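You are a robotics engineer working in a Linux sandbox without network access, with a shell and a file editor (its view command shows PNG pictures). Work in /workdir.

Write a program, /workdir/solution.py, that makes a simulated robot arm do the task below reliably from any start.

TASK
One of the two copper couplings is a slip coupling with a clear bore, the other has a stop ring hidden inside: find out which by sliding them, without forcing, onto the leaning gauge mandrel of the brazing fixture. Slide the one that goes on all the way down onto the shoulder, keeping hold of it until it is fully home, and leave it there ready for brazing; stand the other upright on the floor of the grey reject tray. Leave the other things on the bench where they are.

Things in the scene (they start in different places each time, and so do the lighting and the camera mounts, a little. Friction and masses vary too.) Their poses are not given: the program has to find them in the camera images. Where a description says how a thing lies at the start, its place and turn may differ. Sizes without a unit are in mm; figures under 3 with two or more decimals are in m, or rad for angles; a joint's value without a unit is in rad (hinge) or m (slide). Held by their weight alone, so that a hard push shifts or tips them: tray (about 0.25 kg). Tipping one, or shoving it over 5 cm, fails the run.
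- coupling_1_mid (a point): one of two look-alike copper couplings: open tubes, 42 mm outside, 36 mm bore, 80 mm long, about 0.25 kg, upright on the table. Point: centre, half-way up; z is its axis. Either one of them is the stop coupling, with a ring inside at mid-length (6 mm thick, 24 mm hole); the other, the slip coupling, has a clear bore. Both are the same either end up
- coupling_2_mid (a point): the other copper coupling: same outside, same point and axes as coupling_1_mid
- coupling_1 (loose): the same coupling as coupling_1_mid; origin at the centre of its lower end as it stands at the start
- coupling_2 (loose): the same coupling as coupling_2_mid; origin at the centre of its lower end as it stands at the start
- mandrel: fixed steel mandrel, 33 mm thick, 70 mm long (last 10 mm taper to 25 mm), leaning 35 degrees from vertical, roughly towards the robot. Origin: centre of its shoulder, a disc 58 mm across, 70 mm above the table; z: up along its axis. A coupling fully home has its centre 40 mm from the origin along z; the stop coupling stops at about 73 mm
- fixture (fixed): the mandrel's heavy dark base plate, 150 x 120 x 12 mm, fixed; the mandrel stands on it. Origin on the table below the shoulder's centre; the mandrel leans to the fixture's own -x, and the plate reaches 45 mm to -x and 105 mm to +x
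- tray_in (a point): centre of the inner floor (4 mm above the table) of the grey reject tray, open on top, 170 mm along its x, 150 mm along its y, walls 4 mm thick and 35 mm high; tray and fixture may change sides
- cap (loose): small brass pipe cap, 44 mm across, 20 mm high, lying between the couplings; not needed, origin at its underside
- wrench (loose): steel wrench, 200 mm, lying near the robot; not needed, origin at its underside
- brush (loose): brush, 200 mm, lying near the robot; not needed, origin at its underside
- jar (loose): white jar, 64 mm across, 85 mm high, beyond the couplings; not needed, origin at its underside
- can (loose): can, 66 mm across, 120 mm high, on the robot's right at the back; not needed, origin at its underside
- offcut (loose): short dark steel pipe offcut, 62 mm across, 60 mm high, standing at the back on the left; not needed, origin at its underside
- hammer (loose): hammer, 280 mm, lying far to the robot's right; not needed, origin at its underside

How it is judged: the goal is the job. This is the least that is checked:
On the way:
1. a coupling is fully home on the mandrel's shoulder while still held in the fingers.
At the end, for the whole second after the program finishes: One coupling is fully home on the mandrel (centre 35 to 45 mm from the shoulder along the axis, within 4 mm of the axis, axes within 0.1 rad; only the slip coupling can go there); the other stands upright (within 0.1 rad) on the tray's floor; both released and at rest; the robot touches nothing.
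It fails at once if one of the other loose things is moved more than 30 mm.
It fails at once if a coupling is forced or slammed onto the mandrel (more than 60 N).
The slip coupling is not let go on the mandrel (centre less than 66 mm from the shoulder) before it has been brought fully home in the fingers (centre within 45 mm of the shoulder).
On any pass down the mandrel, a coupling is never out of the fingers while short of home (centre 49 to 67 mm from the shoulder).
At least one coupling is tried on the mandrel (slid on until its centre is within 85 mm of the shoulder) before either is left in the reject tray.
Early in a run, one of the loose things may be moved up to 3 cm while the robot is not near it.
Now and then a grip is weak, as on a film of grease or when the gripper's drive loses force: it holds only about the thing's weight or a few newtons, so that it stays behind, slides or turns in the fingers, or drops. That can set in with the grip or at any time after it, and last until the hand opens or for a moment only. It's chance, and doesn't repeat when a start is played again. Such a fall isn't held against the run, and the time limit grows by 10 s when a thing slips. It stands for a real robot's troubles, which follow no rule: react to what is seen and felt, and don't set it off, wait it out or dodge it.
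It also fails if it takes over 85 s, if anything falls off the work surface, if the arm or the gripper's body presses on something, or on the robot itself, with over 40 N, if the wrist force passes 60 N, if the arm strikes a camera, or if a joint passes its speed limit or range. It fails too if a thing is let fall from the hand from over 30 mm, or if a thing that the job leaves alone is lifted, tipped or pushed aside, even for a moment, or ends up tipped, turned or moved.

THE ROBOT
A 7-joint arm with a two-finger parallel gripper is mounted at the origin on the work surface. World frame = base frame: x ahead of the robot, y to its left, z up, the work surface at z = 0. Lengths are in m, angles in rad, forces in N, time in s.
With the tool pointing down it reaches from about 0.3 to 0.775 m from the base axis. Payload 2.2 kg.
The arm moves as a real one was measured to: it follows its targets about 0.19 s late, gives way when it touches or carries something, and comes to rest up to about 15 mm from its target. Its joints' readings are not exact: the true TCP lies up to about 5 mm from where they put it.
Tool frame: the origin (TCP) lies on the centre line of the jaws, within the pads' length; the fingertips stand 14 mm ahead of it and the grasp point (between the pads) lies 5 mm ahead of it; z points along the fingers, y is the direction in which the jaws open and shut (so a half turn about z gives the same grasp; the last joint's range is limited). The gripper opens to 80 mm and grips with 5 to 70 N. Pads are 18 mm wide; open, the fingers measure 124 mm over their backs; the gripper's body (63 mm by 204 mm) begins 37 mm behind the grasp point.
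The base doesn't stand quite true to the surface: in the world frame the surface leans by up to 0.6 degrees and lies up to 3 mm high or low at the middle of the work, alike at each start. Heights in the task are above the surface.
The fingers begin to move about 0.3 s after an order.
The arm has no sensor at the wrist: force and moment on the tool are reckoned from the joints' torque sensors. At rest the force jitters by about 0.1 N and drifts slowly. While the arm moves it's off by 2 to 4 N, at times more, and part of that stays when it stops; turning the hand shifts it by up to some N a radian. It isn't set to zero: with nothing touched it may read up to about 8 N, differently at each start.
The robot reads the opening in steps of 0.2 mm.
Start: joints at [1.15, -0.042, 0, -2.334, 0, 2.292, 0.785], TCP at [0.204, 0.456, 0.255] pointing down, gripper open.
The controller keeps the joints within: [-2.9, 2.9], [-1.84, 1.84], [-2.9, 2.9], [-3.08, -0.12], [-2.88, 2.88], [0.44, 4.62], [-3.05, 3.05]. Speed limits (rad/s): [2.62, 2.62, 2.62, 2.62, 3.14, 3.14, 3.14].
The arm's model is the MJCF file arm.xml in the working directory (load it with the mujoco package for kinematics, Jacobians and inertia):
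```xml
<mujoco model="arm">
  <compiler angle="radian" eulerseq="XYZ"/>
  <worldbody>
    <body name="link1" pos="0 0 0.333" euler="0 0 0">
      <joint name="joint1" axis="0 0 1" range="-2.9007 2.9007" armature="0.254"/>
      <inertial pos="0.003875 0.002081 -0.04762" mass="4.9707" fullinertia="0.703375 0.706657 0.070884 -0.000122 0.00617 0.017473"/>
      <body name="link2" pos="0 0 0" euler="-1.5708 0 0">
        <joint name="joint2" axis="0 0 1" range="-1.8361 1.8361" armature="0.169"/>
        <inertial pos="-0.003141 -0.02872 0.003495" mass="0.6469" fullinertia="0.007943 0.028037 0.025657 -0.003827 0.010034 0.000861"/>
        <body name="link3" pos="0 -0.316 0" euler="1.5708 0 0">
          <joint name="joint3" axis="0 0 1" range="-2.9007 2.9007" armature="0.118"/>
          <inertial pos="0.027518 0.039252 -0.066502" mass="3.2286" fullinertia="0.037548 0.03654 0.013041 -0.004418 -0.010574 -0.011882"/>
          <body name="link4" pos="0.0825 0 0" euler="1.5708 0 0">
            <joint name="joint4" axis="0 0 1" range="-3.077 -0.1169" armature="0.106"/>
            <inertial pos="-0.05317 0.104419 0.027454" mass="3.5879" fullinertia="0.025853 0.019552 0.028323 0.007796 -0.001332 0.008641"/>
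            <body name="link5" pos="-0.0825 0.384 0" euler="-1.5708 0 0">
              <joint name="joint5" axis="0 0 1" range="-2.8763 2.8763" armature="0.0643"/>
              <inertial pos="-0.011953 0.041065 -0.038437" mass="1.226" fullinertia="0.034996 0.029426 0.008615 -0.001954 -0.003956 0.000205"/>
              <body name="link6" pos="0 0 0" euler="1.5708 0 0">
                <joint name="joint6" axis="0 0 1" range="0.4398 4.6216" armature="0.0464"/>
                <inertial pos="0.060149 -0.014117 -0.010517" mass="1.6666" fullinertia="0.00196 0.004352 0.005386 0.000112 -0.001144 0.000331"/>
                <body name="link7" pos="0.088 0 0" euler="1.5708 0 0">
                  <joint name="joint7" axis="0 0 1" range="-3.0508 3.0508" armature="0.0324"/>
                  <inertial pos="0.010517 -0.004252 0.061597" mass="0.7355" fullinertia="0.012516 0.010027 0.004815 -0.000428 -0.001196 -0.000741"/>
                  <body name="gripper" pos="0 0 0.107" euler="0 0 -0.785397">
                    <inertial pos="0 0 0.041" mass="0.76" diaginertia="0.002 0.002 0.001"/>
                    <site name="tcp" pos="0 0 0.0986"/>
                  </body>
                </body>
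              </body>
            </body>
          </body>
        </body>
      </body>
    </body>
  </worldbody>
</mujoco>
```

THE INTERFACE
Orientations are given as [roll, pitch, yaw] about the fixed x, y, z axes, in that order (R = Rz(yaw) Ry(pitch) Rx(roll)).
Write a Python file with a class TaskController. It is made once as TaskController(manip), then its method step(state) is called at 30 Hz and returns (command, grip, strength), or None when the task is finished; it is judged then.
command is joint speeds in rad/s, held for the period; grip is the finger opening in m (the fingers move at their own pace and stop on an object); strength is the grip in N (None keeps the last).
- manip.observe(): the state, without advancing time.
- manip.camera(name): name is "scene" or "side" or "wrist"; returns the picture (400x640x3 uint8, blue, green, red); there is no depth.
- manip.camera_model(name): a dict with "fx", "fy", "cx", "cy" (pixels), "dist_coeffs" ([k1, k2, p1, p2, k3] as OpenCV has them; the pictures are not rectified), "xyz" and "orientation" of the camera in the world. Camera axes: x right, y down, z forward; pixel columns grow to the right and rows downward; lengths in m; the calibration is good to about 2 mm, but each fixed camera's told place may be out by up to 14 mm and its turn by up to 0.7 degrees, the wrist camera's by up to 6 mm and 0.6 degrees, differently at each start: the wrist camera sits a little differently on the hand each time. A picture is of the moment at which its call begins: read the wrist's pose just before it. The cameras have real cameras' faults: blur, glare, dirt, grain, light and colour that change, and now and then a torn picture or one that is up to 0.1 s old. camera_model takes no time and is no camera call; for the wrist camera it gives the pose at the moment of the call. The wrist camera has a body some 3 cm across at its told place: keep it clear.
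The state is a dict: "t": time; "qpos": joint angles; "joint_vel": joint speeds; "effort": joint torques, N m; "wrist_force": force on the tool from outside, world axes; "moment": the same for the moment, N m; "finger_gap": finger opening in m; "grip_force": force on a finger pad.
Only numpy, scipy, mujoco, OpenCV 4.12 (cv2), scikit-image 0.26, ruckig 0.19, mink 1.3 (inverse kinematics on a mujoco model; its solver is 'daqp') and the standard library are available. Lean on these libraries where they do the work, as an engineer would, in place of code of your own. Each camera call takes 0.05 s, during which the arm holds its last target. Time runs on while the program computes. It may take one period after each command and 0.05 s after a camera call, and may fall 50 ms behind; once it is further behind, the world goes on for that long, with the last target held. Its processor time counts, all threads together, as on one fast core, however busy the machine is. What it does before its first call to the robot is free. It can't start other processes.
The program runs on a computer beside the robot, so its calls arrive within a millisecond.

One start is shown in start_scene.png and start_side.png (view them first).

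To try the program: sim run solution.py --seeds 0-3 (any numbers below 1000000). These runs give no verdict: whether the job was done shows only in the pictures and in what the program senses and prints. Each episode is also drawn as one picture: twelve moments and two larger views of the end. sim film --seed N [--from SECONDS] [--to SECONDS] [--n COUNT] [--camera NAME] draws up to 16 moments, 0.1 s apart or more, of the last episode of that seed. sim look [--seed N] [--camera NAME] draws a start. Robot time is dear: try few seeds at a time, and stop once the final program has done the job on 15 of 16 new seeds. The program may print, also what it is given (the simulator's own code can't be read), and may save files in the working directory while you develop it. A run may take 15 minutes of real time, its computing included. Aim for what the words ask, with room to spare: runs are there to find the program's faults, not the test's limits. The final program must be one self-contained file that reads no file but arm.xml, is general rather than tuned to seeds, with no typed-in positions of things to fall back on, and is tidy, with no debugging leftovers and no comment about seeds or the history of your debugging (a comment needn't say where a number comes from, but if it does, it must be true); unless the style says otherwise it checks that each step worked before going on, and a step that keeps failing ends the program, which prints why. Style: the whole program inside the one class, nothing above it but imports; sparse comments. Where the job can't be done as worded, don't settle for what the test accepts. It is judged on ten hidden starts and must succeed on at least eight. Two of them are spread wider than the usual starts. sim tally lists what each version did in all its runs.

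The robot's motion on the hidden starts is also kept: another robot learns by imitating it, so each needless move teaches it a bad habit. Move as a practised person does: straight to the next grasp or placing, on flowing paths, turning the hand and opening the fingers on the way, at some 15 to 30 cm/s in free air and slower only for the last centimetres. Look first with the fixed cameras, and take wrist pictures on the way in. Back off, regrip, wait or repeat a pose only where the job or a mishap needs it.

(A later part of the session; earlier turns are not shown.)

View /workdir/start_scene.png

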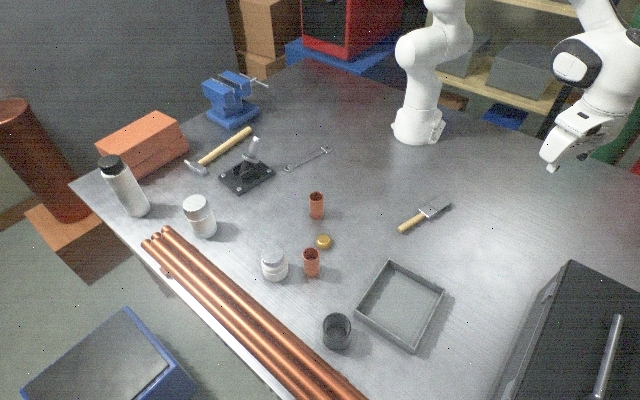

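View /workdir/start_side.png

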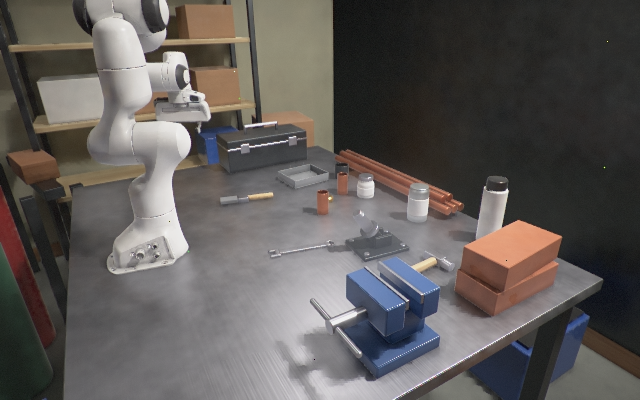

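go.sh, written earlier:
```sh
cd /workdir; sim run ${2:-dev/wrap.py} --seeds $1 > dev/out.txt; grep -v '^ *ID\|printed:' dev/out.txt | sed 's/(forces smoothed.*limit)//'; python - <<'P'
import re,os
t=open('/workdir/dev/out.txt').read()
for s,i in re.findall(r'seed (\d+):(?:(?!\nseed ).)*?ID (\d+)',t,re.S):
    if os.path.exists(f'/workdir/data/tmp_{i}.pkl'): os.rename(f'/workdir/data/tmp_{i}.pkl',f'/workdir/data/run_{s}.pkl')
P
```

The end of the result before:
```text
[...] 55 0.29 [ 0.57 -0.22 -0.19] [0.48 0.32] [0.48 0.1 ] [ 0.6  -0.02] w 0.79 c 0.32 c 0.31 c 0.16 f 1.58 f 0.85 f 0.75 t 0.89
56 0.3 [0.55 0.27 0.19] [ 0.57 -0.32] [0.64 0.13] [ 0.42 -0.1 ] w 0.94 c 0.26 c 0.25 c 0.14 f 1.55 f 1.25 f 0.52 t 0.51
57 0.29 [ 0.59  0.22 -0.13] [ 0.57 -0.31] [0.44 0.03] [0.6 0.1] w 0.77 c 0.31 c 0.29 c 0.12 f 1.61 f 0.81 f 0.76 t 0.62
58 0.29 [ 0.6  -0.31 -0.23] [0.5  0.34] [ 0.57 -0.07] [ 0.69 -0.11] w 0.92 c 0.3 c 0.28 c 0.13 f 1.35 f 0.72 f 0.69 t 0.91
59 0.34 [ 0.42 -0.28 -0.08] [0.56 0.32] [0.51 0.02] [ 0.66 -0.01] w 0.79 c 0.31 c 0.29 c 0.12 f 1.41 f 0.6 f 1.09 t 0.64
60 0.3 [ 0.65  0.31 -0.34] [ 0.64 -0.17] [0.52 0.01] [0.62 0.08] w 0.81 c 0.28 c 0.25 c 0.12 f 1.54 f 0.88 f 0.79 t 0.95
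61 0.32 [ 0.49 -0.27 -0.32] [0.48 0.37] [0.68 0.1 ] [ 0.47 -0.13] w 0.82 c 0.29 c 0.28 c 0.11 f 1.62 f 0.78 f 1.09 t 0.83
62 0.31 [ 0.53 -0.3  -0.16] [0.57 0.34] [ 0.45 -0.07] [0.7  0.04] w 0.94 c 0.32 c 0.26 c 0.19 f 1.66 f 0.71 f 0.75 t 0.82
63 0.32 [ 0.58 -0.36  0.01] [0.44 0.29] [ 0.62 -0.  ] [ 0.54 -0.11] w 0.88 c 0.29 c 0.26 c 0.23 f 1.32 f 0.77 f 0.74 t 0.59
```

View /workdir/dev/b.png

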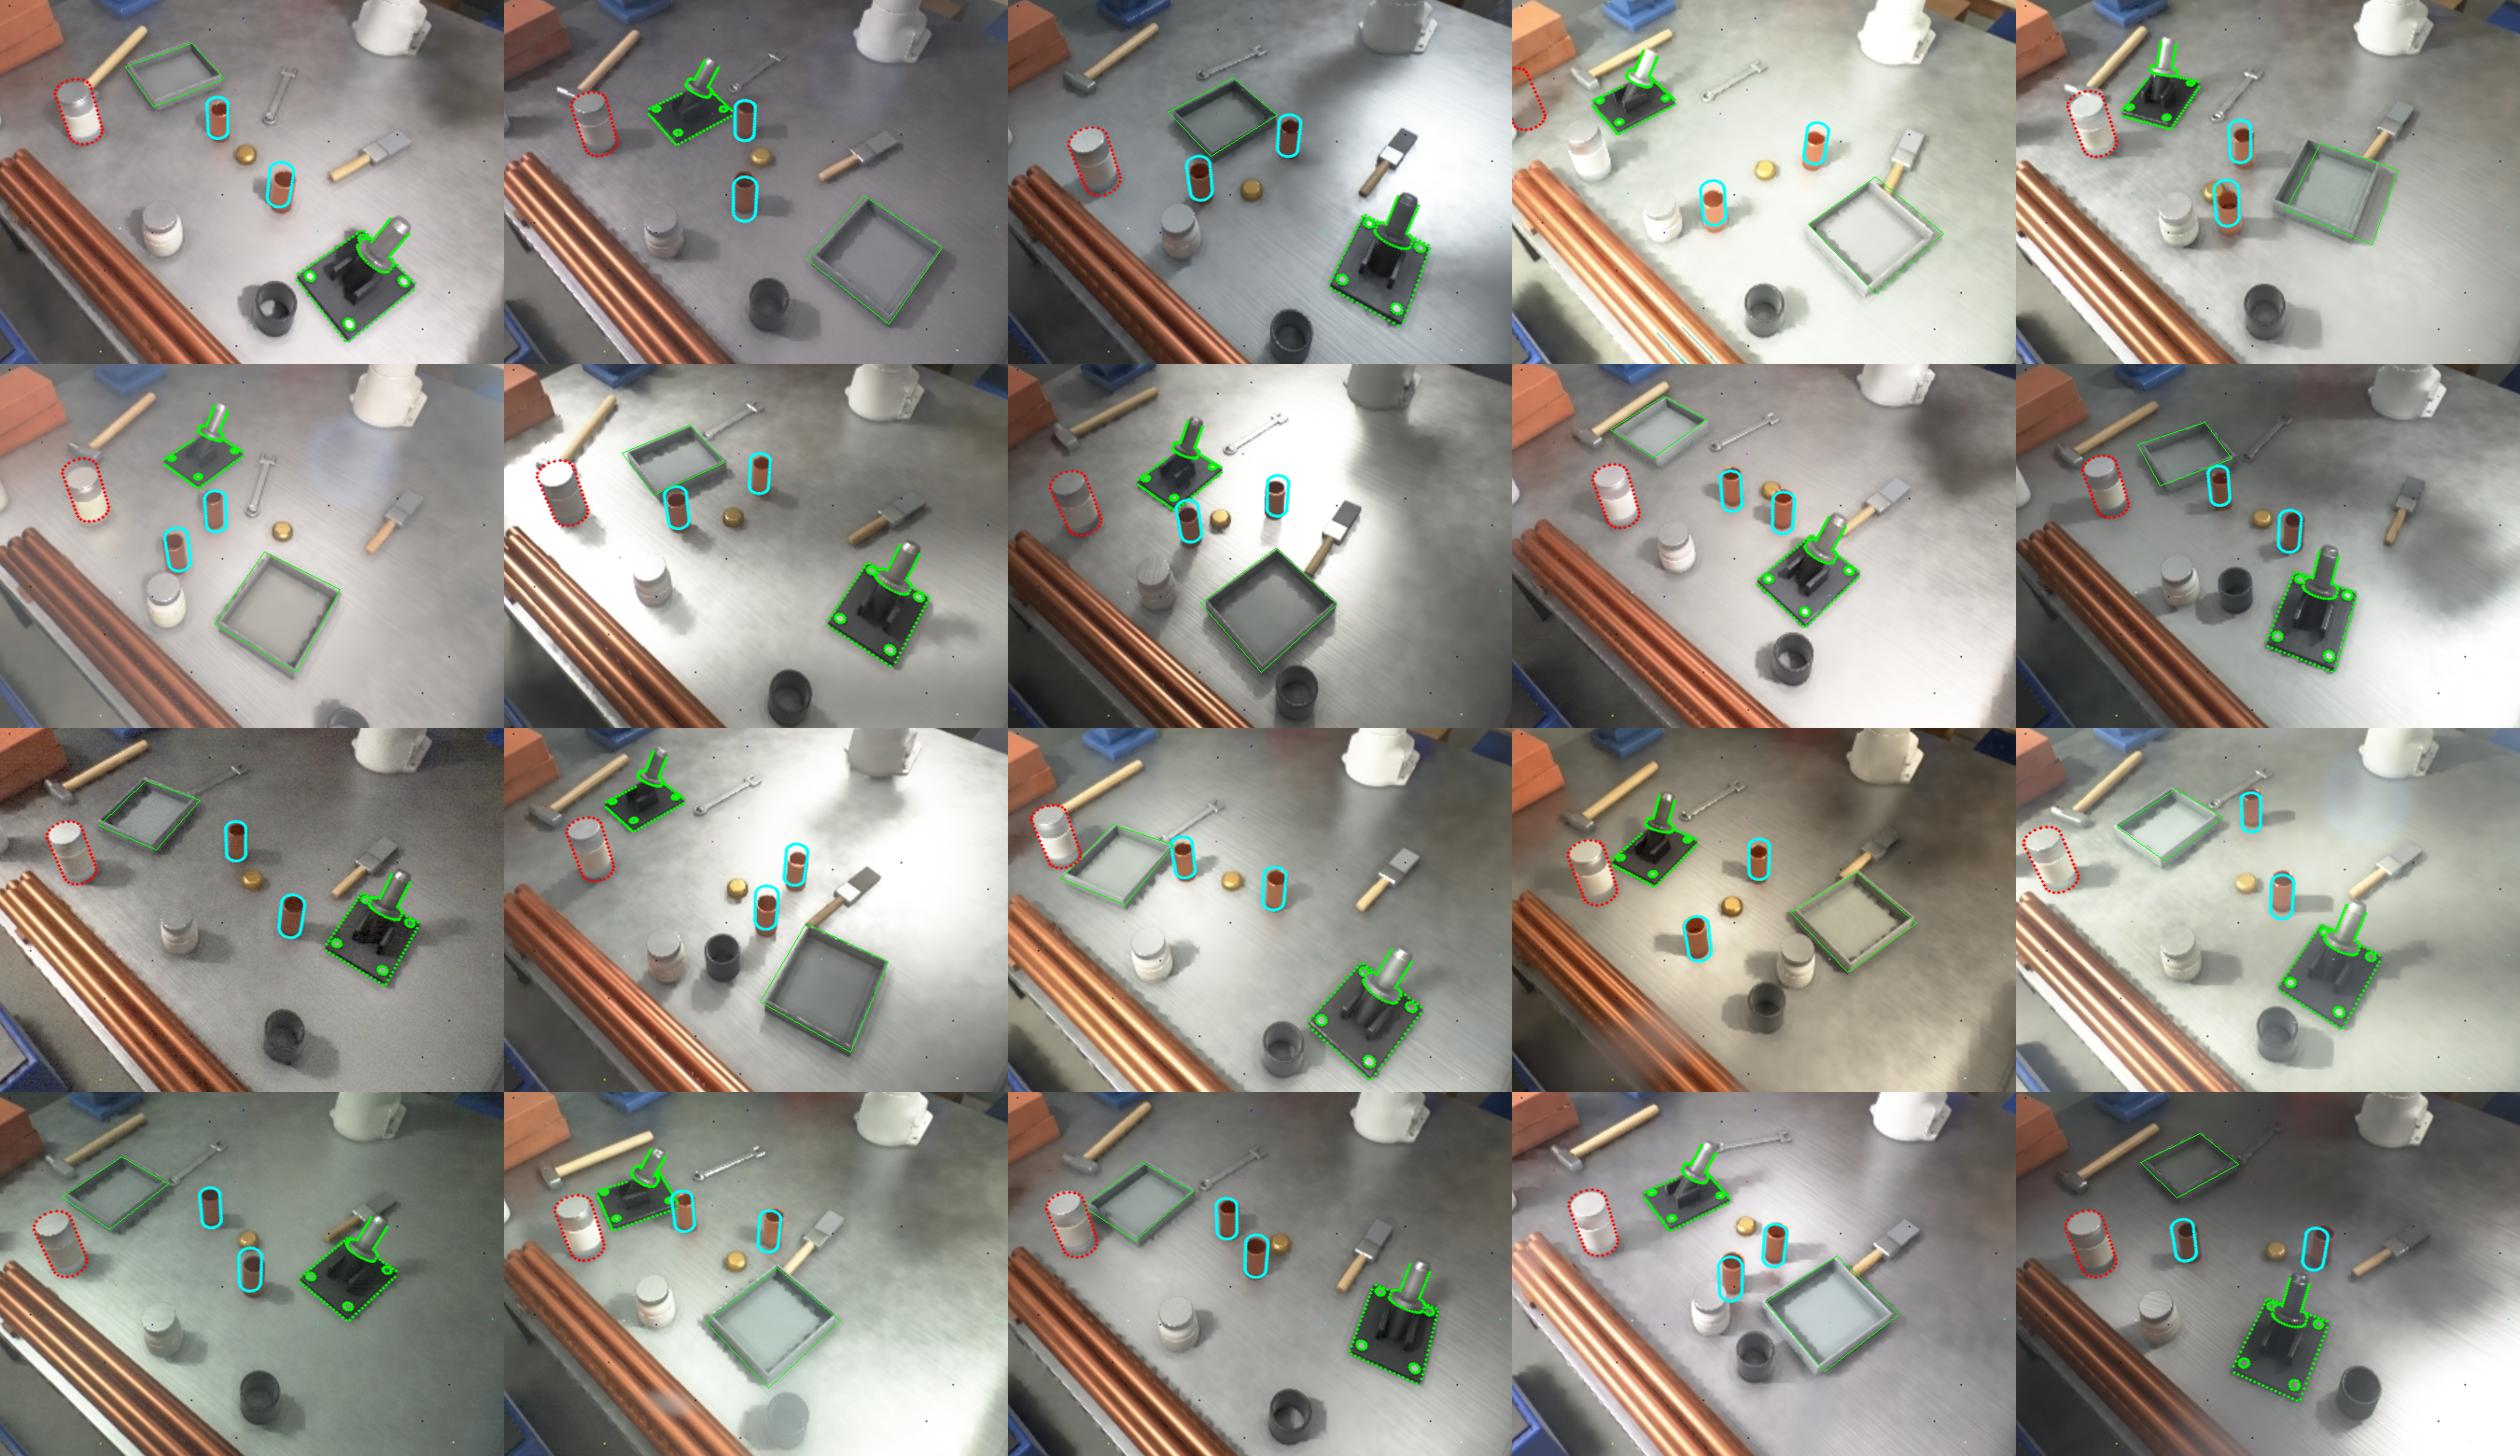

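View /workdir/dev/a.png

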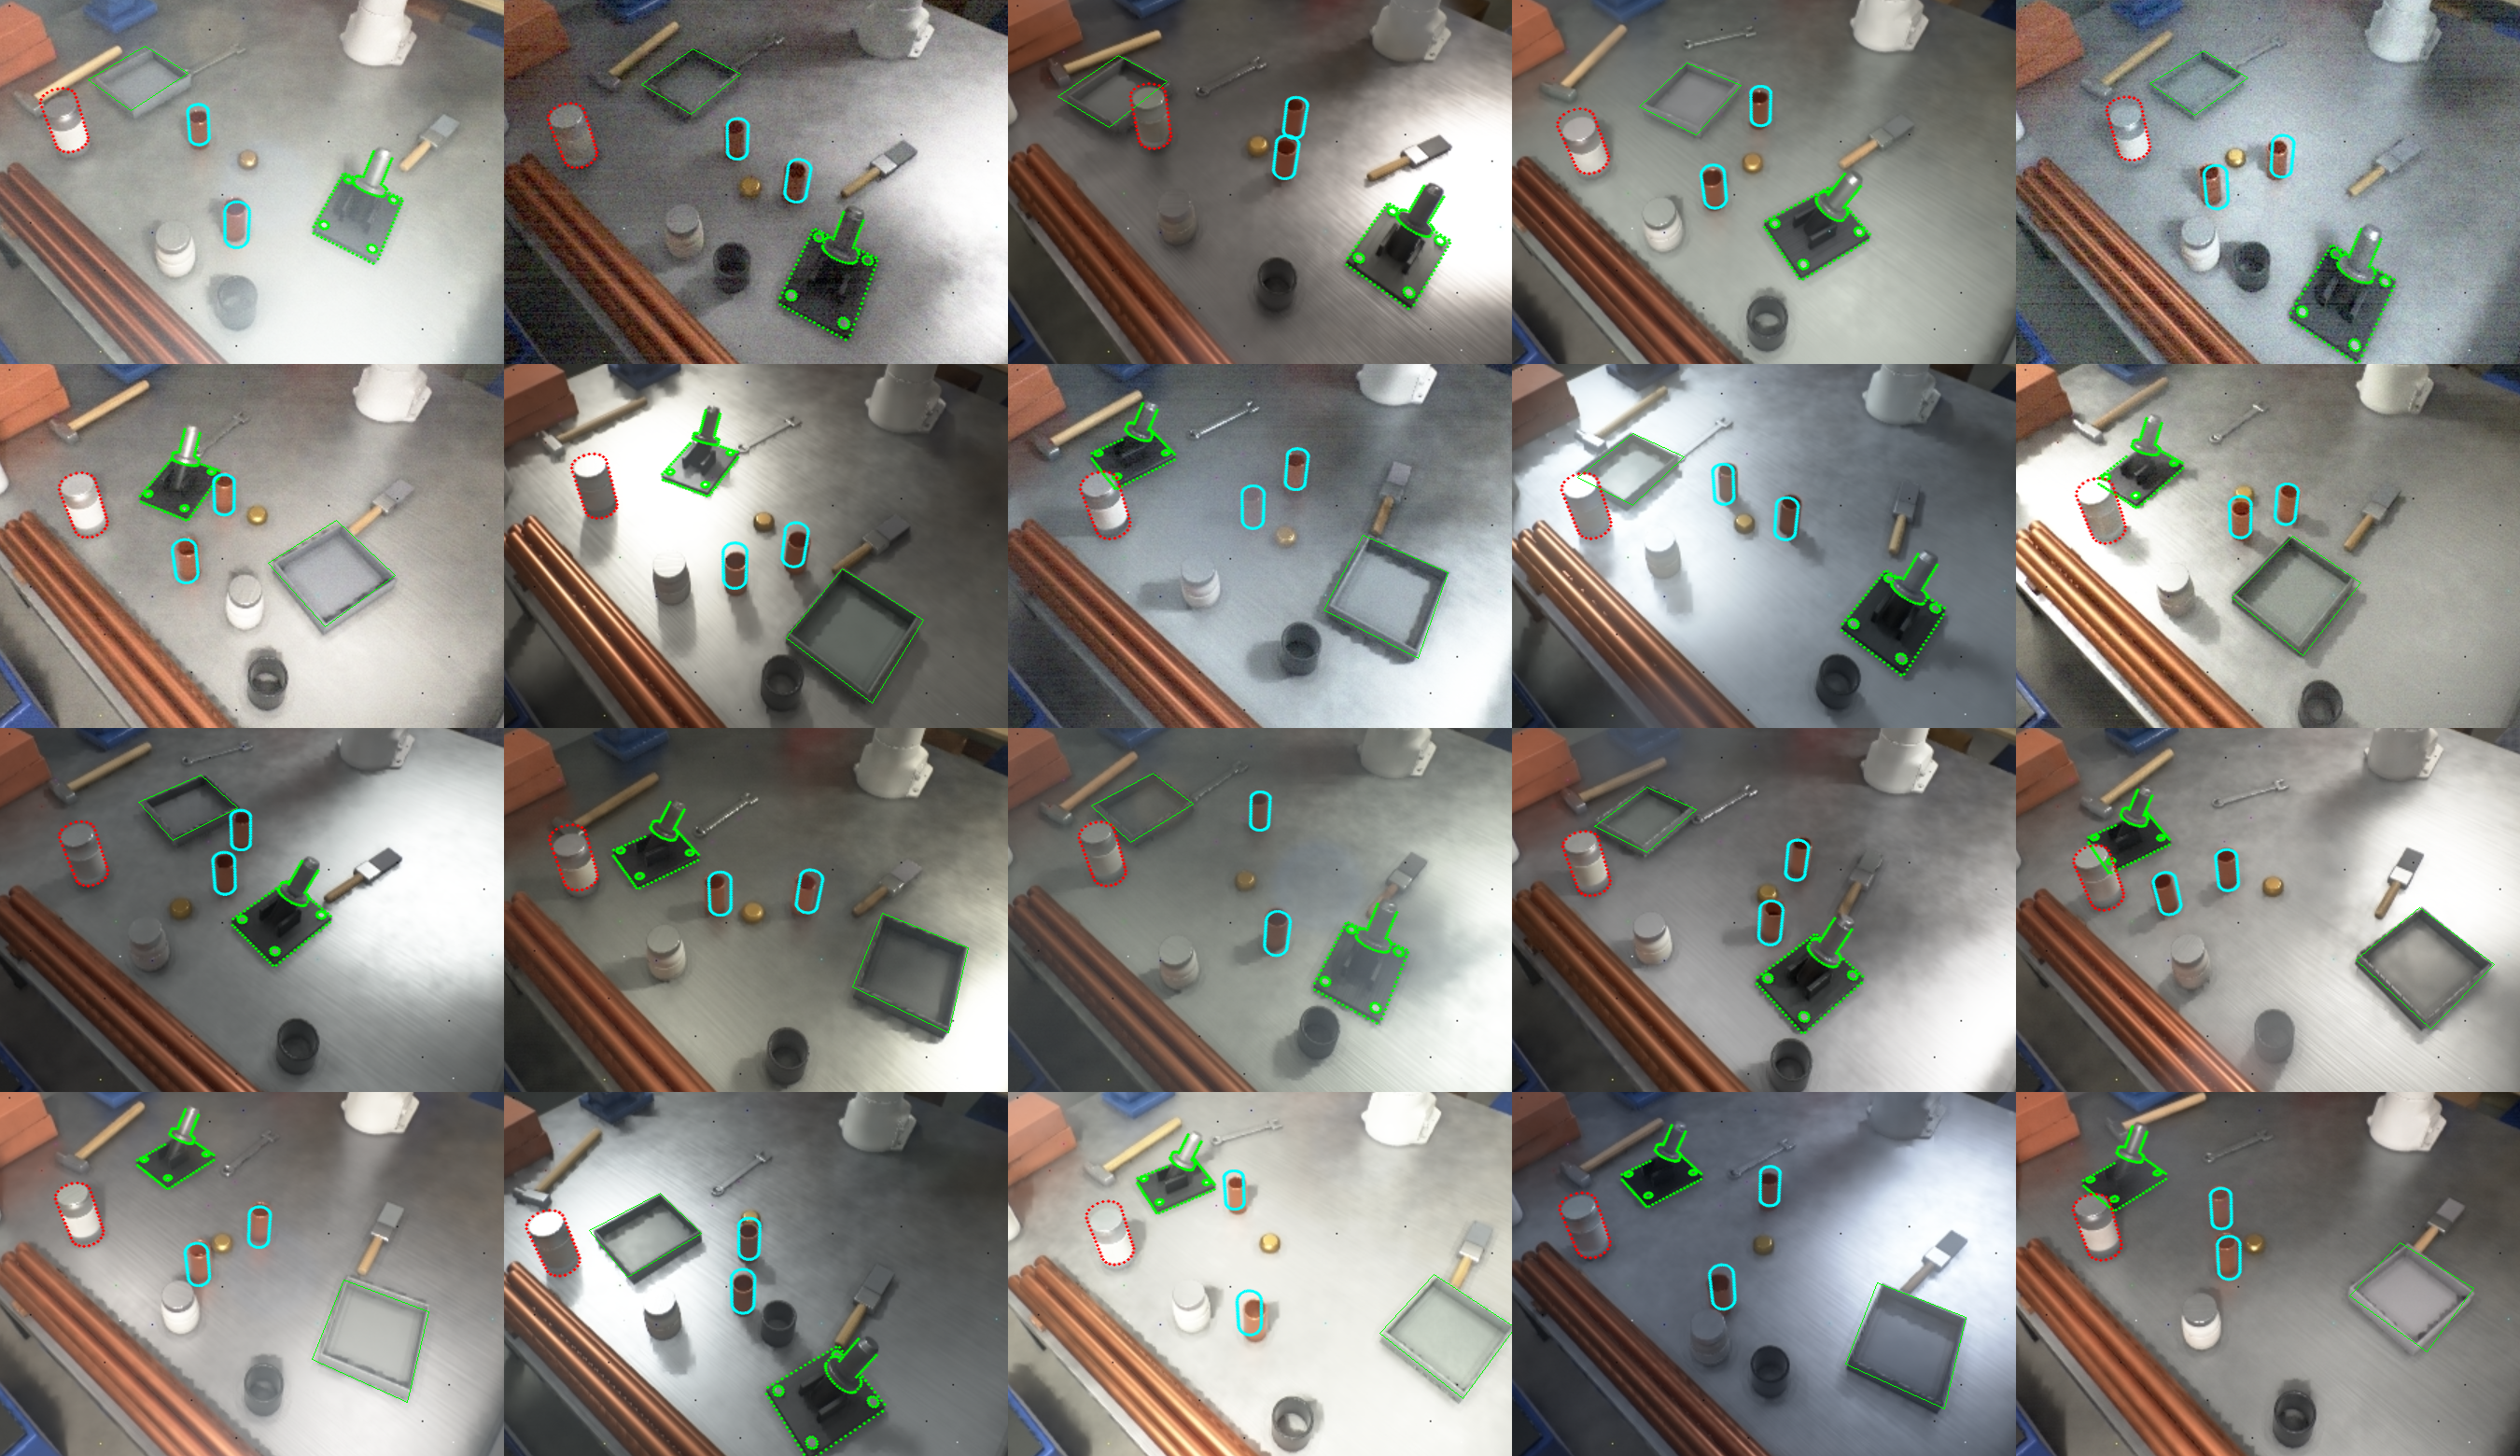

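```bash
cd /workdir && cat -n solution.py | sed -n 1,420p
```

```bash
cd /workdir && cat -n solution.py | sed -n 421,900p
```

```bash
cd /workdir && cat dev/go.sh dev/wrap.py dev/sv.py dev/mc.py dev/an.py; sim tally; ls
```

```text
     1	import itertools
     2	from collections import deque
     3	from types import SimpleNamespace
     4	
     5	import cv2
     6	import mink
     7	import mujoco
     8	import numpy as np
     9	from scipy.optimize import least_squares
    10	from scipy.spatial.transform import Rotation
    11	
    12	
    13	class TaskController:
    14	    """Gauges two couplings on a leaning mandrel, seats the slip one and rejects the other."""
    15	
    16	    DT, LAG = 1 / 30, 0.19
    17	    RADIUS, LENGTH = 0.021, 0.080
    18	    LEAN = np.radians(35)
    19	    # A coupling's centre from the shoulder: fully home, on its stop ring, and at the mandrel's tip.
    20	    HOME, STOP, TIP = 0.040, 0.073, 0.110
    21	    OPEN, GRIP_FORCE = 0.066, 60.0
    22	    CELL = 0.003
    23	    TURNS = np.linspace(-1.6, 1.6, 33)
    24	    # The arm's impedance and joint friction, fitted to its motion in free air.
    25	    JOINT_STIFFNESS, TOOL_STIFFNESS = np.array([51, 37, 58, 23, 74, 59, 11]), np.repeat([370, 23], 3)
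    26	    JOINT_DAMPING, TOOL_DAMPING = np.array([6.9, 7.5, 6.6, 4.7, 7.5, 6.1, 1.3]), np.repeat([28, 2.8], 3)
    27	    FRICTION = np.array([0.8, 0.75, 0.8, 0.85, 1.5, 1.5, 0.37])
    28	    # Edges of an open fingertip in the tool frame (mm): ends, polarity, number of samples.
    29	    FINGER_EDGES = (((6, 41, 11.3), (6, 51, 11.3), -1, 16), ((3, 40.9, 12.9), (0, 40.7, 11.1), -1, 6),
    30	                    ((-4, 40.5, 11.6), (-4, 38.7, 5.7), -1, 8), ((6, 51, 10.6), (8, 49.9, -4.7), 1, 14),
    31	                    ((6, 56.9, 10.5), (8, 55.6, -4.4), 0, 10))
    32	
    33	    class Mishap(Exception):
    34	        """The coupling is not where it should be, in the hand or out of it."""
    35	
    36	    def __init__(self, manip):
    37	        cv2.setNumThreads(1)
    38	        self.manip = manip
    39	        self.model = mujoco.MjModel.from_xml_path("arm.xml")
    40	        self.data = mujoco.MjData(self.model)
    41	        self.configuration = mink.Configuration(self.model)
    42	        self.tool_task = mink.FrameTask("tcp", "site", position_cost=1.0, orientation_cost=0.3)
    43	        self.limits = [mink.ConfigurationLimit(self.model, min_distance_from_limits=0.06)]
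    44	        self.MANDREL = self.pose((0, 0, 0.07), (0, -self.LEAN, 0))
    45	        self.GRIP = self.pose((0, 0, 0.026), (np.pi, 0, 0))
    46	        self.smoothing = np.hanning(17)[1:-1] / np.hanning(17).sum()
    47	        self.grid = np.stack(np.meshgrid(np.arange(0.25, 0.85, self.CELL), np.arange(-0.55, 0.58, self.CELL), 0,
    48	                                         indexing="ij"), -1)[:, :, 0]
    49	        self.opening, self.firm, self.slipped = 0.08, True, False
    50	        self.held = self.watch = self.roll = None
    51	        self.next_look, self.forces = 0.0, deque([0], 3)
    52	        self.job = self.run()
    53	
    54	    def step(self, state):
    55	        self.sense(state)
    56	        while True:
    57	            try:
    58	                next(self.job)
    59	            except StopIteration:
    60	                return None
    61	            except RuntimeError as reason:
    62	                print(f"Stopped: {reason}.")
    63	                return None
    64	            self.advance()
    65	            if self.clock > self.now + self.DT / 2:
    66	                return self.servo(), self.opening, self.GRIP_FORCE
    67	
    68	    # ---- the job ----
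    69	
    70	    def run(self):
    71	        self.survey()
    72	        self.start_servo()
    73	        for coupling, other in (self.couplings, self.couplings[::-1]):
    74	            self.coupling, self.other = coupling, other
    75	            for attempt in range(5):
    76	                try:
    77	                    if attempt:
    78	                        yield from self.recover()
    79	                    yield from self.handle()
    80	                    break
    81	                except self.Mishap as mishap:
    82	                    print(f"{self.now:.1f} s: {mishap}.")
    83	            else:
    84	                raise RuntimeError("a coupling can't be kept in hand")
    85	        yield from self.wait(0.6)
    86	        print("Done: the slip coupling is home and the stop coupling stands in the tray.")
    87	
    88	    def handle(self):
    89	        coupling, other = self.coupling, self.other
    90	        if self.held is None:
    91	            if (coupling.stops or other.seated) and self.stands_in_tray(coupling.pose):
    92	                return
    93	            if coupling.pose[2, 2] < 0.5:
    94	                yield from self.pick()
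    95	                yield from self.set_down(coupling.origin)
    96	            yield from self.pick()
    97	        if not coupling.stops and not other.seated:
    98	            depth = yield from self.gauge()
    99	            if depth < self.HOME + 0.008:
   100	                yield from self.release(0.08)
   101	                coupling.seated = True
   102	                return
   103	            if other.stops:
   104	                raise RuntimeError("neither coupling goes home")
   105	            coupling.stops = True
   106	            if self.slipped:
   107	                yield from self.take_from_mandrel(self.STOP)
   108	            yield from self.withdraw()
   109	        yield from self.set_down(self.tray_floor())
   110	
   111	    def tray_floor(self):
   112	        """Where a coupling is to stand in the tray; the scene camera's error is taken from the fixture."""
   113	        error = self.fixture.pose[:2, 3] - self.fixture.origin[:2, 3]
   114	        return self.pose([*error, 0.004 + self.LENGTH / 2]) @ self.tray
   115	
   116	    def stands_in_tray(self, pose):
   117	        return pose[2, 2] > 0.995 and (np.abs(self.twist(self.tray_floor(), pose)[:3]) < [0.068, 0.058, 0.012]).all()
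   118	
   119	    def pick(self):
   120	        coupling, lying = self.coupling, self.coupling.pose[2, 2] < 0.5
   121	        if lying:
   122	            options = [(pitch, self.pose(rpy=(end, 0, 0)) @ self.pose((0.004, 0, 0.026), (np.pi, pitch, 0)))
   123	                       for end in (0, np.pi) for pitch in (0.8, 1.0)]
   124	        else:
   125	            yaw = np.arctan2(coupling.pose[1, 3], coupling.pose[0, 3])
   126	            options = [(0.3 * abs(turn), self.pose(rpy=(0, 0, yaw + turn)) @ self.GRIP) for turn in self.TURNS]
   127	        hover = 0.16 if lying else 0.11
   128	        grip, posture = self.plan(self.level(coupling.pose), options, [0, 0, hover])
   129	
   130	        def above(height):
   131	            return self.pose((0, 0, height)) @ self.level(coupling.pose) @ grip
   132	
   133	        coupling.fixes, coupling.sure, self.watch = [], False, self.look_at_coupling
   134	        yield from self.cross(lambda: above(hover), posture)
   135	        self.opening = self.OPEN
   136	        yield from self.travel(lambda: above(0.055), 0.11)
   137	        yield from self.until(lambda: coupling.sure, self.Mishap("the coupling isn't seen where it was"),
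   138	                              lambda: above(0.055))
   139	        yield from self.travel(lambda: above(0), 0.09)
   140	        self.watch, free = None, self.state["wrist_force"][2]
   141	        yield from self.until(lambda: self.hand[2, 3] < self.aim[2, 3] + 0.014
   142	                              or self.state["wrist_force"][2] > free + 12, self.Mishap("the grasp is out of reach"))
   143	        if self.hand[2, 3] > self.aim[2, 3] + 0.014:
   144	            raise self.Mishap("the hand is blocked above the coupling")
   145	        yield from self.close(grip)
   146	        lifted = self.pose((0, 0, hover)) @ self.aim
   147	        yield from self.travel(lambda: lifted, 0.2)
   148	
   149	    def close(self, grip):
   150	        self.opening = 0.0
   151	        yield from self.until(lambda: self.state["finger_gap"] < 0.045 and self.state["grip_force"] > 2
   152	                              or self.state["finger_gap"] < 0.036, self.Mishap("the fingers don't close"))
   153	        if self.state["finger_gap"] < 0.036:
   154	            raise self.Mishap("the fingers closed on nothing")
   155	        centre = self.twist(self.hand, self.coupling.pose)[:3] * [1, 0, 1]
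   156	        self.held, self.slipped = self.pose(centre, (np.pi, np.arctan(grip[2, 0] / grip[2, 2]), 0)), False
   157	        held, seen = self.fit_held(self.picture("wrist"), [0.002, 0.001, 0.002, 0.03, 0.004, 1e-4], 9)
   158	        if seen > 0.6:
   159	            self.held = held
   160	        self.watch, self.next_look = self.look_at_held, self.now + 0.8
   161	
   162	    def axis(self, depth):
   163	        return self.fixture.pose @ self.MANDREL @ self.pose((0, 0, depth)) @ self.roll
   164	
   165	    def on_axis(self, depth):
   166	        return self.axis(depth) @ np.linalg.inv(self.held)
   167	
   168	    def offset(self):
   169	        """The held coupling's centre in the mandrel's frame."""
   170	        return self.twist(self.fixture.pose @ self.MANDREL, self.hand @ self.held)[:3]
   171	
   172	    def gauge(self):
   173	        """Slide the held coupling onto the mandrel until it is home or on its ring; returns its depth."""
   174	        home = self.fixture.pose @ self.MANDREL @ self.pose((0, 0, self.HOME))
   175	        options = [(0.3 * abs(turn), self.pose(rpy=(0, 0, turn)) @ self.GRIP) for turn in self.TURNS]
   176	        grip, posture = self.plan(home, options, home[:3, 2] * self.TIP)
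   177	        self.roll, self.watch = grip @ np.linalg.inv(self.GRIP), self.look_at_fixture
   178	        self.fixture.fixes, self.fixture.sure = [], False
   179	        yield from self.cross(lambda: self.on_axis(self.TIP + 0.04), posture)
   180	        for _ in range(4):
   181	            yield from self.travel(lambda: self.on_axis(self.TIP + 0.014), 0.045)
   182	            yield from self.until(lambda: self.fixture.sure and np.hypot(*self.offset()[:2]) < 0.008,
   183	                                  RuntimeError("the coupling can't be lined up with the mandrel"),
   184	                                  lambda: self.on_axis(self.TIP + 0.014), 5)
   185	            depth = yield from self.slide_on()
   186	            if abs(depth - self.HOME) < 0.008 or abs(depth - self.STOP) < 0.009:
   187	                return depth
   188	            print(f"{self.now:.1f} s: caught {depth * 1000:.0f} mm from the shoulder, backing off.")
   189	            yield from self.withdraw()
   190	            self.fixture.fixes, self.fixture.sure, self.watch = [], False, self.look_at_fixture
   191	        raise RuntimeError("the coupling keeps catching on the mandrel")
   192	
   193	    def slide_on(self):
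   194	        axis = (self.fixture.pose @ self.MANDREL)[:3, 2]
   195	        free, pushes = deque(maxlen=12), deque([0], 3)
   196	        aim = self.TIP + 0.014
   197	        while aim > self.HOME - 0.06:
   198	            depth, force = self.offset()[2], self.state["wrist_force"] @ axis
   199	            if depth > self.TIP + 0.005 or not free:
   200	                free.append(force)
   201	            if depth < self.TIP + 0.01:
   202	                self.watch = None
   203	            if depth < self.TIP - 0.012:
   204	                self.firm = False
   205	            pushes.append(force - np.median(free))
   206	            expected = min(abs(depth - self.HOME), abs(depth - self.STOP), abs(depth - self.TIP)) < 0.007
   207	            if min(pushes) > (7 if expected else 13) and abs(self.velocity[:3] @ axis) < 0.012:
   208	                break
   209	            aim -= 0.04 * self.pace * self.DT
   210	            self.aim_at(self.on_axis(aim))
   211	            yield from self.period()
   212	        self.watch = None
   213	        self.ease_off(self.on_axis(self.offset()[2]))
   214	        if not any(self.measure_held(self.picture("wrist")) for _ in range(3)):
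   215	            print(f"{self.now:.1f} s: the held coupling isn't seen; going by feel.")
   216	        return self.offset()[2]
   217	
   218	    def withdraw(self):
   219	        self.watch, self.next_look = self.look_at_held, self.now + 0.8
   220	        clear, away = self.on_axis(self.TIP + 0.005), self.on_axis(self.TIP + 0.04)
   221	        yield from self.travel(lambda: clear, 0.09)
   222	        yield from self.travel(lambda: away, 0.11)
   223	        self.firm = True
   224	
   225	    def set_down(self, spot):
   226	        yaw = np.arctan2(spot[1, 3], spot[0, 3])
   227	        spot, tilted = self.pose(spot[:3, 3], (0, 0, yaw)), self.held[2, 2] > -0.85
   228	        turns = np.linspace(-np.pi, np.pi, 13) if tilted else self.TURNS
   229	        # A tilted hand hangs low on one side; that side is kept from the things at the back of the bench.
   230	        options = [(0.3 * abs(turn) + tilted * 20 * max(spot[0, 3] + 0.13 * np.cos(yaw + turn) - 0.68, 0),
   231	                    self.pose(rpy=(0, 0, turn)) @ np.linalg.inv(self.held)) for turn in turns]
   232	        hover = 0.15 if tilted else 0.1
   233	        grip, posture = self.plan(spot, options, [0, 0, hover])
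   234	        spot = spot @ grip @ self.held
   235	
   236	        def above(height):
   237	            return spot @ self.pose((0, 0, height)) @ np.linalg.inv(self.held)
   238	
   239	        self.watch = self.look_at_held
   240	        yield from self.cross(lambda: above(hover), posture)
   241	        yield from self.travel(lambda: above(0.015), 0.14)
   242	        free, pushes = deque(maxlen=8), deque([0], 2)
   243	        for aim in np.arange(0.015, -0.045, -0.035 * self.DT):
   244	            height, force = self.twist(spot, self.hand @ self.held)[2], self.state["wrist_force"][2]
   245	            if height > 0.01 or not free:
   246	                free.append(force)
   247	            else:
   248	                self.watch, self.firm = None, False
   249	            pushes.append(force - np.median(free))
   250	            if min(pushes) > 4.5 and abs(self.velocity[2]) < 0.01:
   251	                break
   252	            self.aim_at(above(aim))
   253	            yield from self.period()
   254	        self.ease_off(above(height))
   255	        self.measure_held(self.picture("wrist"))
   256	        if abs(self.twist(spot, self.hand @ self.held)[2]) > 0.018:
   257	            raise RuntimeError("the coupling doesn't come to rest on its base")
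   258	        yield from self.release(0.11)
   259	
   260	    def open(self):
   261	        self.held, self.watch, self.opening = None, None, self.OPEN
   262	        yield from self.until(lambda: self.state["finger_gap"] > 0.052, RuntimeError("the fingers don't open"))
   263	        self.firm = True
   264	
   265	    def release(self, retreat):
   266	        """Let go, draw back along the coupling's axis and see that it has stayed."""
   267	        left = self.coupling.pose = self.hand @ self.held
   268	        yield from self.open()
   269	        clear = self.pose(left[:3, 2] * retreat) @ self.aim
   270	        yield from self.travel(lambda: clear, 0.16)
   271	        for _ in range(3):
   272	            pose, seen = self.fit(self.picture("wrist"), "copper", self.coupling_outline, left,
   273	                                  [0.004, 0.004, 0.004, 0.05, 0.05, 1e-4], 18)
   274	            moved = self.twist(left, pose)
   275	            if seen > 0.5 and np.linalg.norm(moved[:3]) < 0.012 and np.linalg.norm(moved[3:]) < 0.2:
   276	                return
   277	            yield from self.wait(0.15)
   278	        raise self.Mishap("the coupling hasn't stayed where it was left")
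   279	
   280	    # ---- mishaps ----
   281	
   282	    def recover(self):
   283	        """Leave the coupling either in the hand or located on the bench."""
   284	        coupling = self.coupling
   285	        if self.held is not None and self.state["finger_gap"] > 0.034:
   286	            yield from self.set_down(coupling.origin)
   287	            return
   288	        place = coupling.pose if self.held is None else self.hand @ self.held
   289	        if np.linalg.norm(self.velocity[:3]) < 0.12:
   290	            self.ease_off(self.hand)
   291	        yield from self.open()
   292	        at_mandrel = self.roll is not None and np.linalg.norm(self.twist(self.axis(0.1), place)[:3]) < 0.1
   293	        if at_mandrel and self.hand[2, 2] > -0.95 and not self.other.seated:
   294	            height = np.clip(self.twist(self.axis(0), self.aim)[2] - self.GRIP[2, 3], 0.05, 0.15)
   295	            yield from self.travel(lambda: self.axis(height) @ self.GRIP, 0.12)
   296	            yield from self.travel(lambda: self.axis(0.15) @ self.GRIP, 0.12)
   297	            yield from self.wait(0.6)
   298	            depth = self.find_on_mandrel()
   299	            if depth:
   300	                yield from self.take_from_mandrel(depth)
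   301	                yield from self.withdraw()
   302	                return
   303	        raised = self.pose((0, 0, max(0.19 - self.aim[2, 3], 0))) @ self.aim
   304	        yield from self.travel(lambda: raised, 0.2)
   305	        yield from self.wait(0.6)
   306	        for shift in (0.06, -0.08, None):
   307	            found = self.search(self.picture(name) for name in ("wrist", "scene", "side"))
   308	            if found is not None:
   309	                coupling.pose = found
   310	                return
   311	            if shift:
   312	                yaw, radius = np.arctan2(place[1, 3], place[0, 3]), np.hypot(*place[:2, 3])
   313	                view = self.pose(rpy=(0, 0, yaw)) @ self.pose((np.clip(radius + shift, 0.4, 0.7), 0, 0.3))
   314	                grip, posture = self.plan(view, [(0, self.GRIP)], [0, 0, 0])
   315	                yield from self.cross(lambda: view @ grip, posture)
   316	                yield from self.wait(0.6)
   317	        raise RuntimeError("the dropped coupling can't be found")
   318	
   319	    def take_from_mandrel(self, depth):
   320	        yield from self.open()
   321	        self.coupling.pose = self.axis(depth)
   322	        yield from self.travel(lambda: self.axis(depth) @ self.GRIP, 0.07)
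   323	        yield from self.wait(0.4)
   324	        self.firm = False
   325	        yield from self.close(self.GRIP)
   326	
   327	    def find_on_mandrel(self):
   328	        for _ in range(2):
   329	            view = self.picture("wrist")
   330	            for depth in (self.STOP, self.HOME):
   331	                pose, seen = self.fit(view, "copper", self.coupling_outline, self.axis(depth),
   332	                                      [0.002, 0.002, 0.004, 0.03, 0.03, 1e-4], 12)
   333	                if seen > 0.6 and np.linalg.norm(self.twist(self.axis(depth), pose)[:3]) < 0.01:
   334	                    return depth
   335	        return None
   336	
   337	    def search(self, views):
   338	        """The loose coupling, standing or lying, from the first view that shows it."""
   339	        for view in views:
   340	            mask = (view.copper > 0.13).astype(np.uint8)
   341	            _, _, stats, centres = cv2.connectedComponentsWithStats(cv2.morphologyEx(mask, cv2.MORPH_OPEN, None))
   342	            fits, lens = [(None, 0.6)], view.lens
   343	            for area, (u, v) in zip(stats[1:, cv2.CC_STAT_AREA], centres[1:]):
   344	                ray = view.pose[:3, :3] @ [(u - lens["cx"]) / lens["fx"], (v - lens["cy"]) / lens["fy"], 1]
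   345	                distance = (0.03 - view.pose[2, 3]) / ray[2]
   346	                x, y, _ = view.pose[:3, 3] + distance * ray
   347	                size = area * (distance / lens["fx"]) ** 2 / (2 * self.RADIUS * self.LENGTH)
   348	                if distance < 0 or not 0.3 < size < 3.5 or not 0.25 < np.hypot(x, y) < 0.85:
   349	                    continue
   350	                guesses = [self.pose((x, y, 0), (0, -np.pi / 2, yaw)) for yaw in np.arange(6) * np.pi / 6]
   351	                fits += [self.fit_resting(view, guess, 30) for guess in guesses + [self.pose((x, y, 0))]]
   352	            apart = [f for f in fits if f[0] is None or not self.is_other(view, f[0])]
   353	            pose, _ = max(apart, key=lambda f: f[1])
   354	            if pose is not None:
   355	                return pose
   356	        return None
   357	
   358	    def is_other(self, view, pose):
   359	        rays = [p[:3, 3] - view.pose[:3, 3] for p in (pose, self.other.pose)]
   360	        return np.linalg.norm(np.cross(rays[0] / np.linalg.norm(rays[0]), rays[1])) < 0.04
   361	
   362	    # ---- moves ----
   363	
   364	    def period(self):
   365	        if self.held is not None and self.state["finger_gap"] < 0.034:
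   366	            raise self.Mishap("the coupling has left the fingers")
   367	        self.forces.append(np.linalg.norm(self.state["wrist_force"]))
   368	        if min(self.forces) > 45:
   369	            raise RuntimeError("the hand has run into something")
   370	        if self.watch and self.now >= self.next_look:
   371	            self.watch()
   372	        yield
   373	
   374	    def wait(self, seconds):
   375	        for _ in range(round(seconds / self.DT)):
   376	            yield from self.period()
   377	
   378	    def until(self, condition, failure, goal=None, seconds=2.0):
   379	        deadline = self.now + seconds
   380	        while not condition():
   381	            if self.now > deadline:
   382	                raise failure
   383	            if goal:
   384	                self.aim_at(goal())
   385	            yield from self.period()
   386	
   387	    def travel(self, goal, speed):
   388	        """Move straight to a goal that may be corrected on the way."""
   389	        start, share = self.aim, 0
   390	        way = self.twist(start, goal())
   391	        stride = self.DT / max(np.linalg.norm(way[:3]) / speed, np.linalg.norm(way[3:]), self.DT)
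   392	        while share < 1:
   393	            share = min(share + stride * self.pace, 1)
   394	            self.aim_at(self.nudge(start, share * self.twist(start, goal())))
   395	            yield from self.period()
   396	
   397	    def cross(self, goal, posture):
   398	        """Cross the bench to a planned posture: straight if the hand stays upright, else on the joints' own arc."""
   399	        start, q, balls = self.aim, self.q_aim, self.obstacles()
   400	        first, last = self.kinematics(q)[0], self.kinematics(posture)[0]
   401	        way, upright = self.twist(first, last), max(first[2, 2], last[2, 2]) < -0.99
   402	
   403	        def path(share, arch):
   404	            straight, swung = self.nudge(first, share * way), self.kinematics(q + share * (posture - q))[0]
   405	            swung[2, 3] = max(swung[2, 3], straight[2, 3])
   406	            if upright:
   407	                swung[:3, 3] = straight[:3, 3]
   408	            swung[2, 3] += arch * (1 - (2 * share - 1) ** 4)
   409	            return self.nudge(start, share * self.twist(start, goal())) @ np.linalg.inv(straight) @ swung
   410	
   411	        for arch in np.arange(0, 0.07, 0.015):
   412	            poses = [path(share, arch) for share in np.linspace(0, 1, 9)]
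   413	            if min(self.clearance(pose, balls, self.held) for pose in poses[1:-1]) > 0.025:
   414	                break
   415	        length = 8 * np.linalg.norm(np.diff([pose[:3, 3] for pose in poses], axis=0), axis=1).max()
   416	        steps = int(max(length / 0.28, np.abs(posture - q).max() / 1.2) / self.DT) + 1
   417	        for share in np.arange(1, steps + 1) / steps:
   418	            self.aim = path(share, arch)
   419	            self.q_aim = self.reach(self.aim, self.reach(self.aim, q + share * (posture - q), 3e-3), 3e-3)
   420	            yield from self.period()
```

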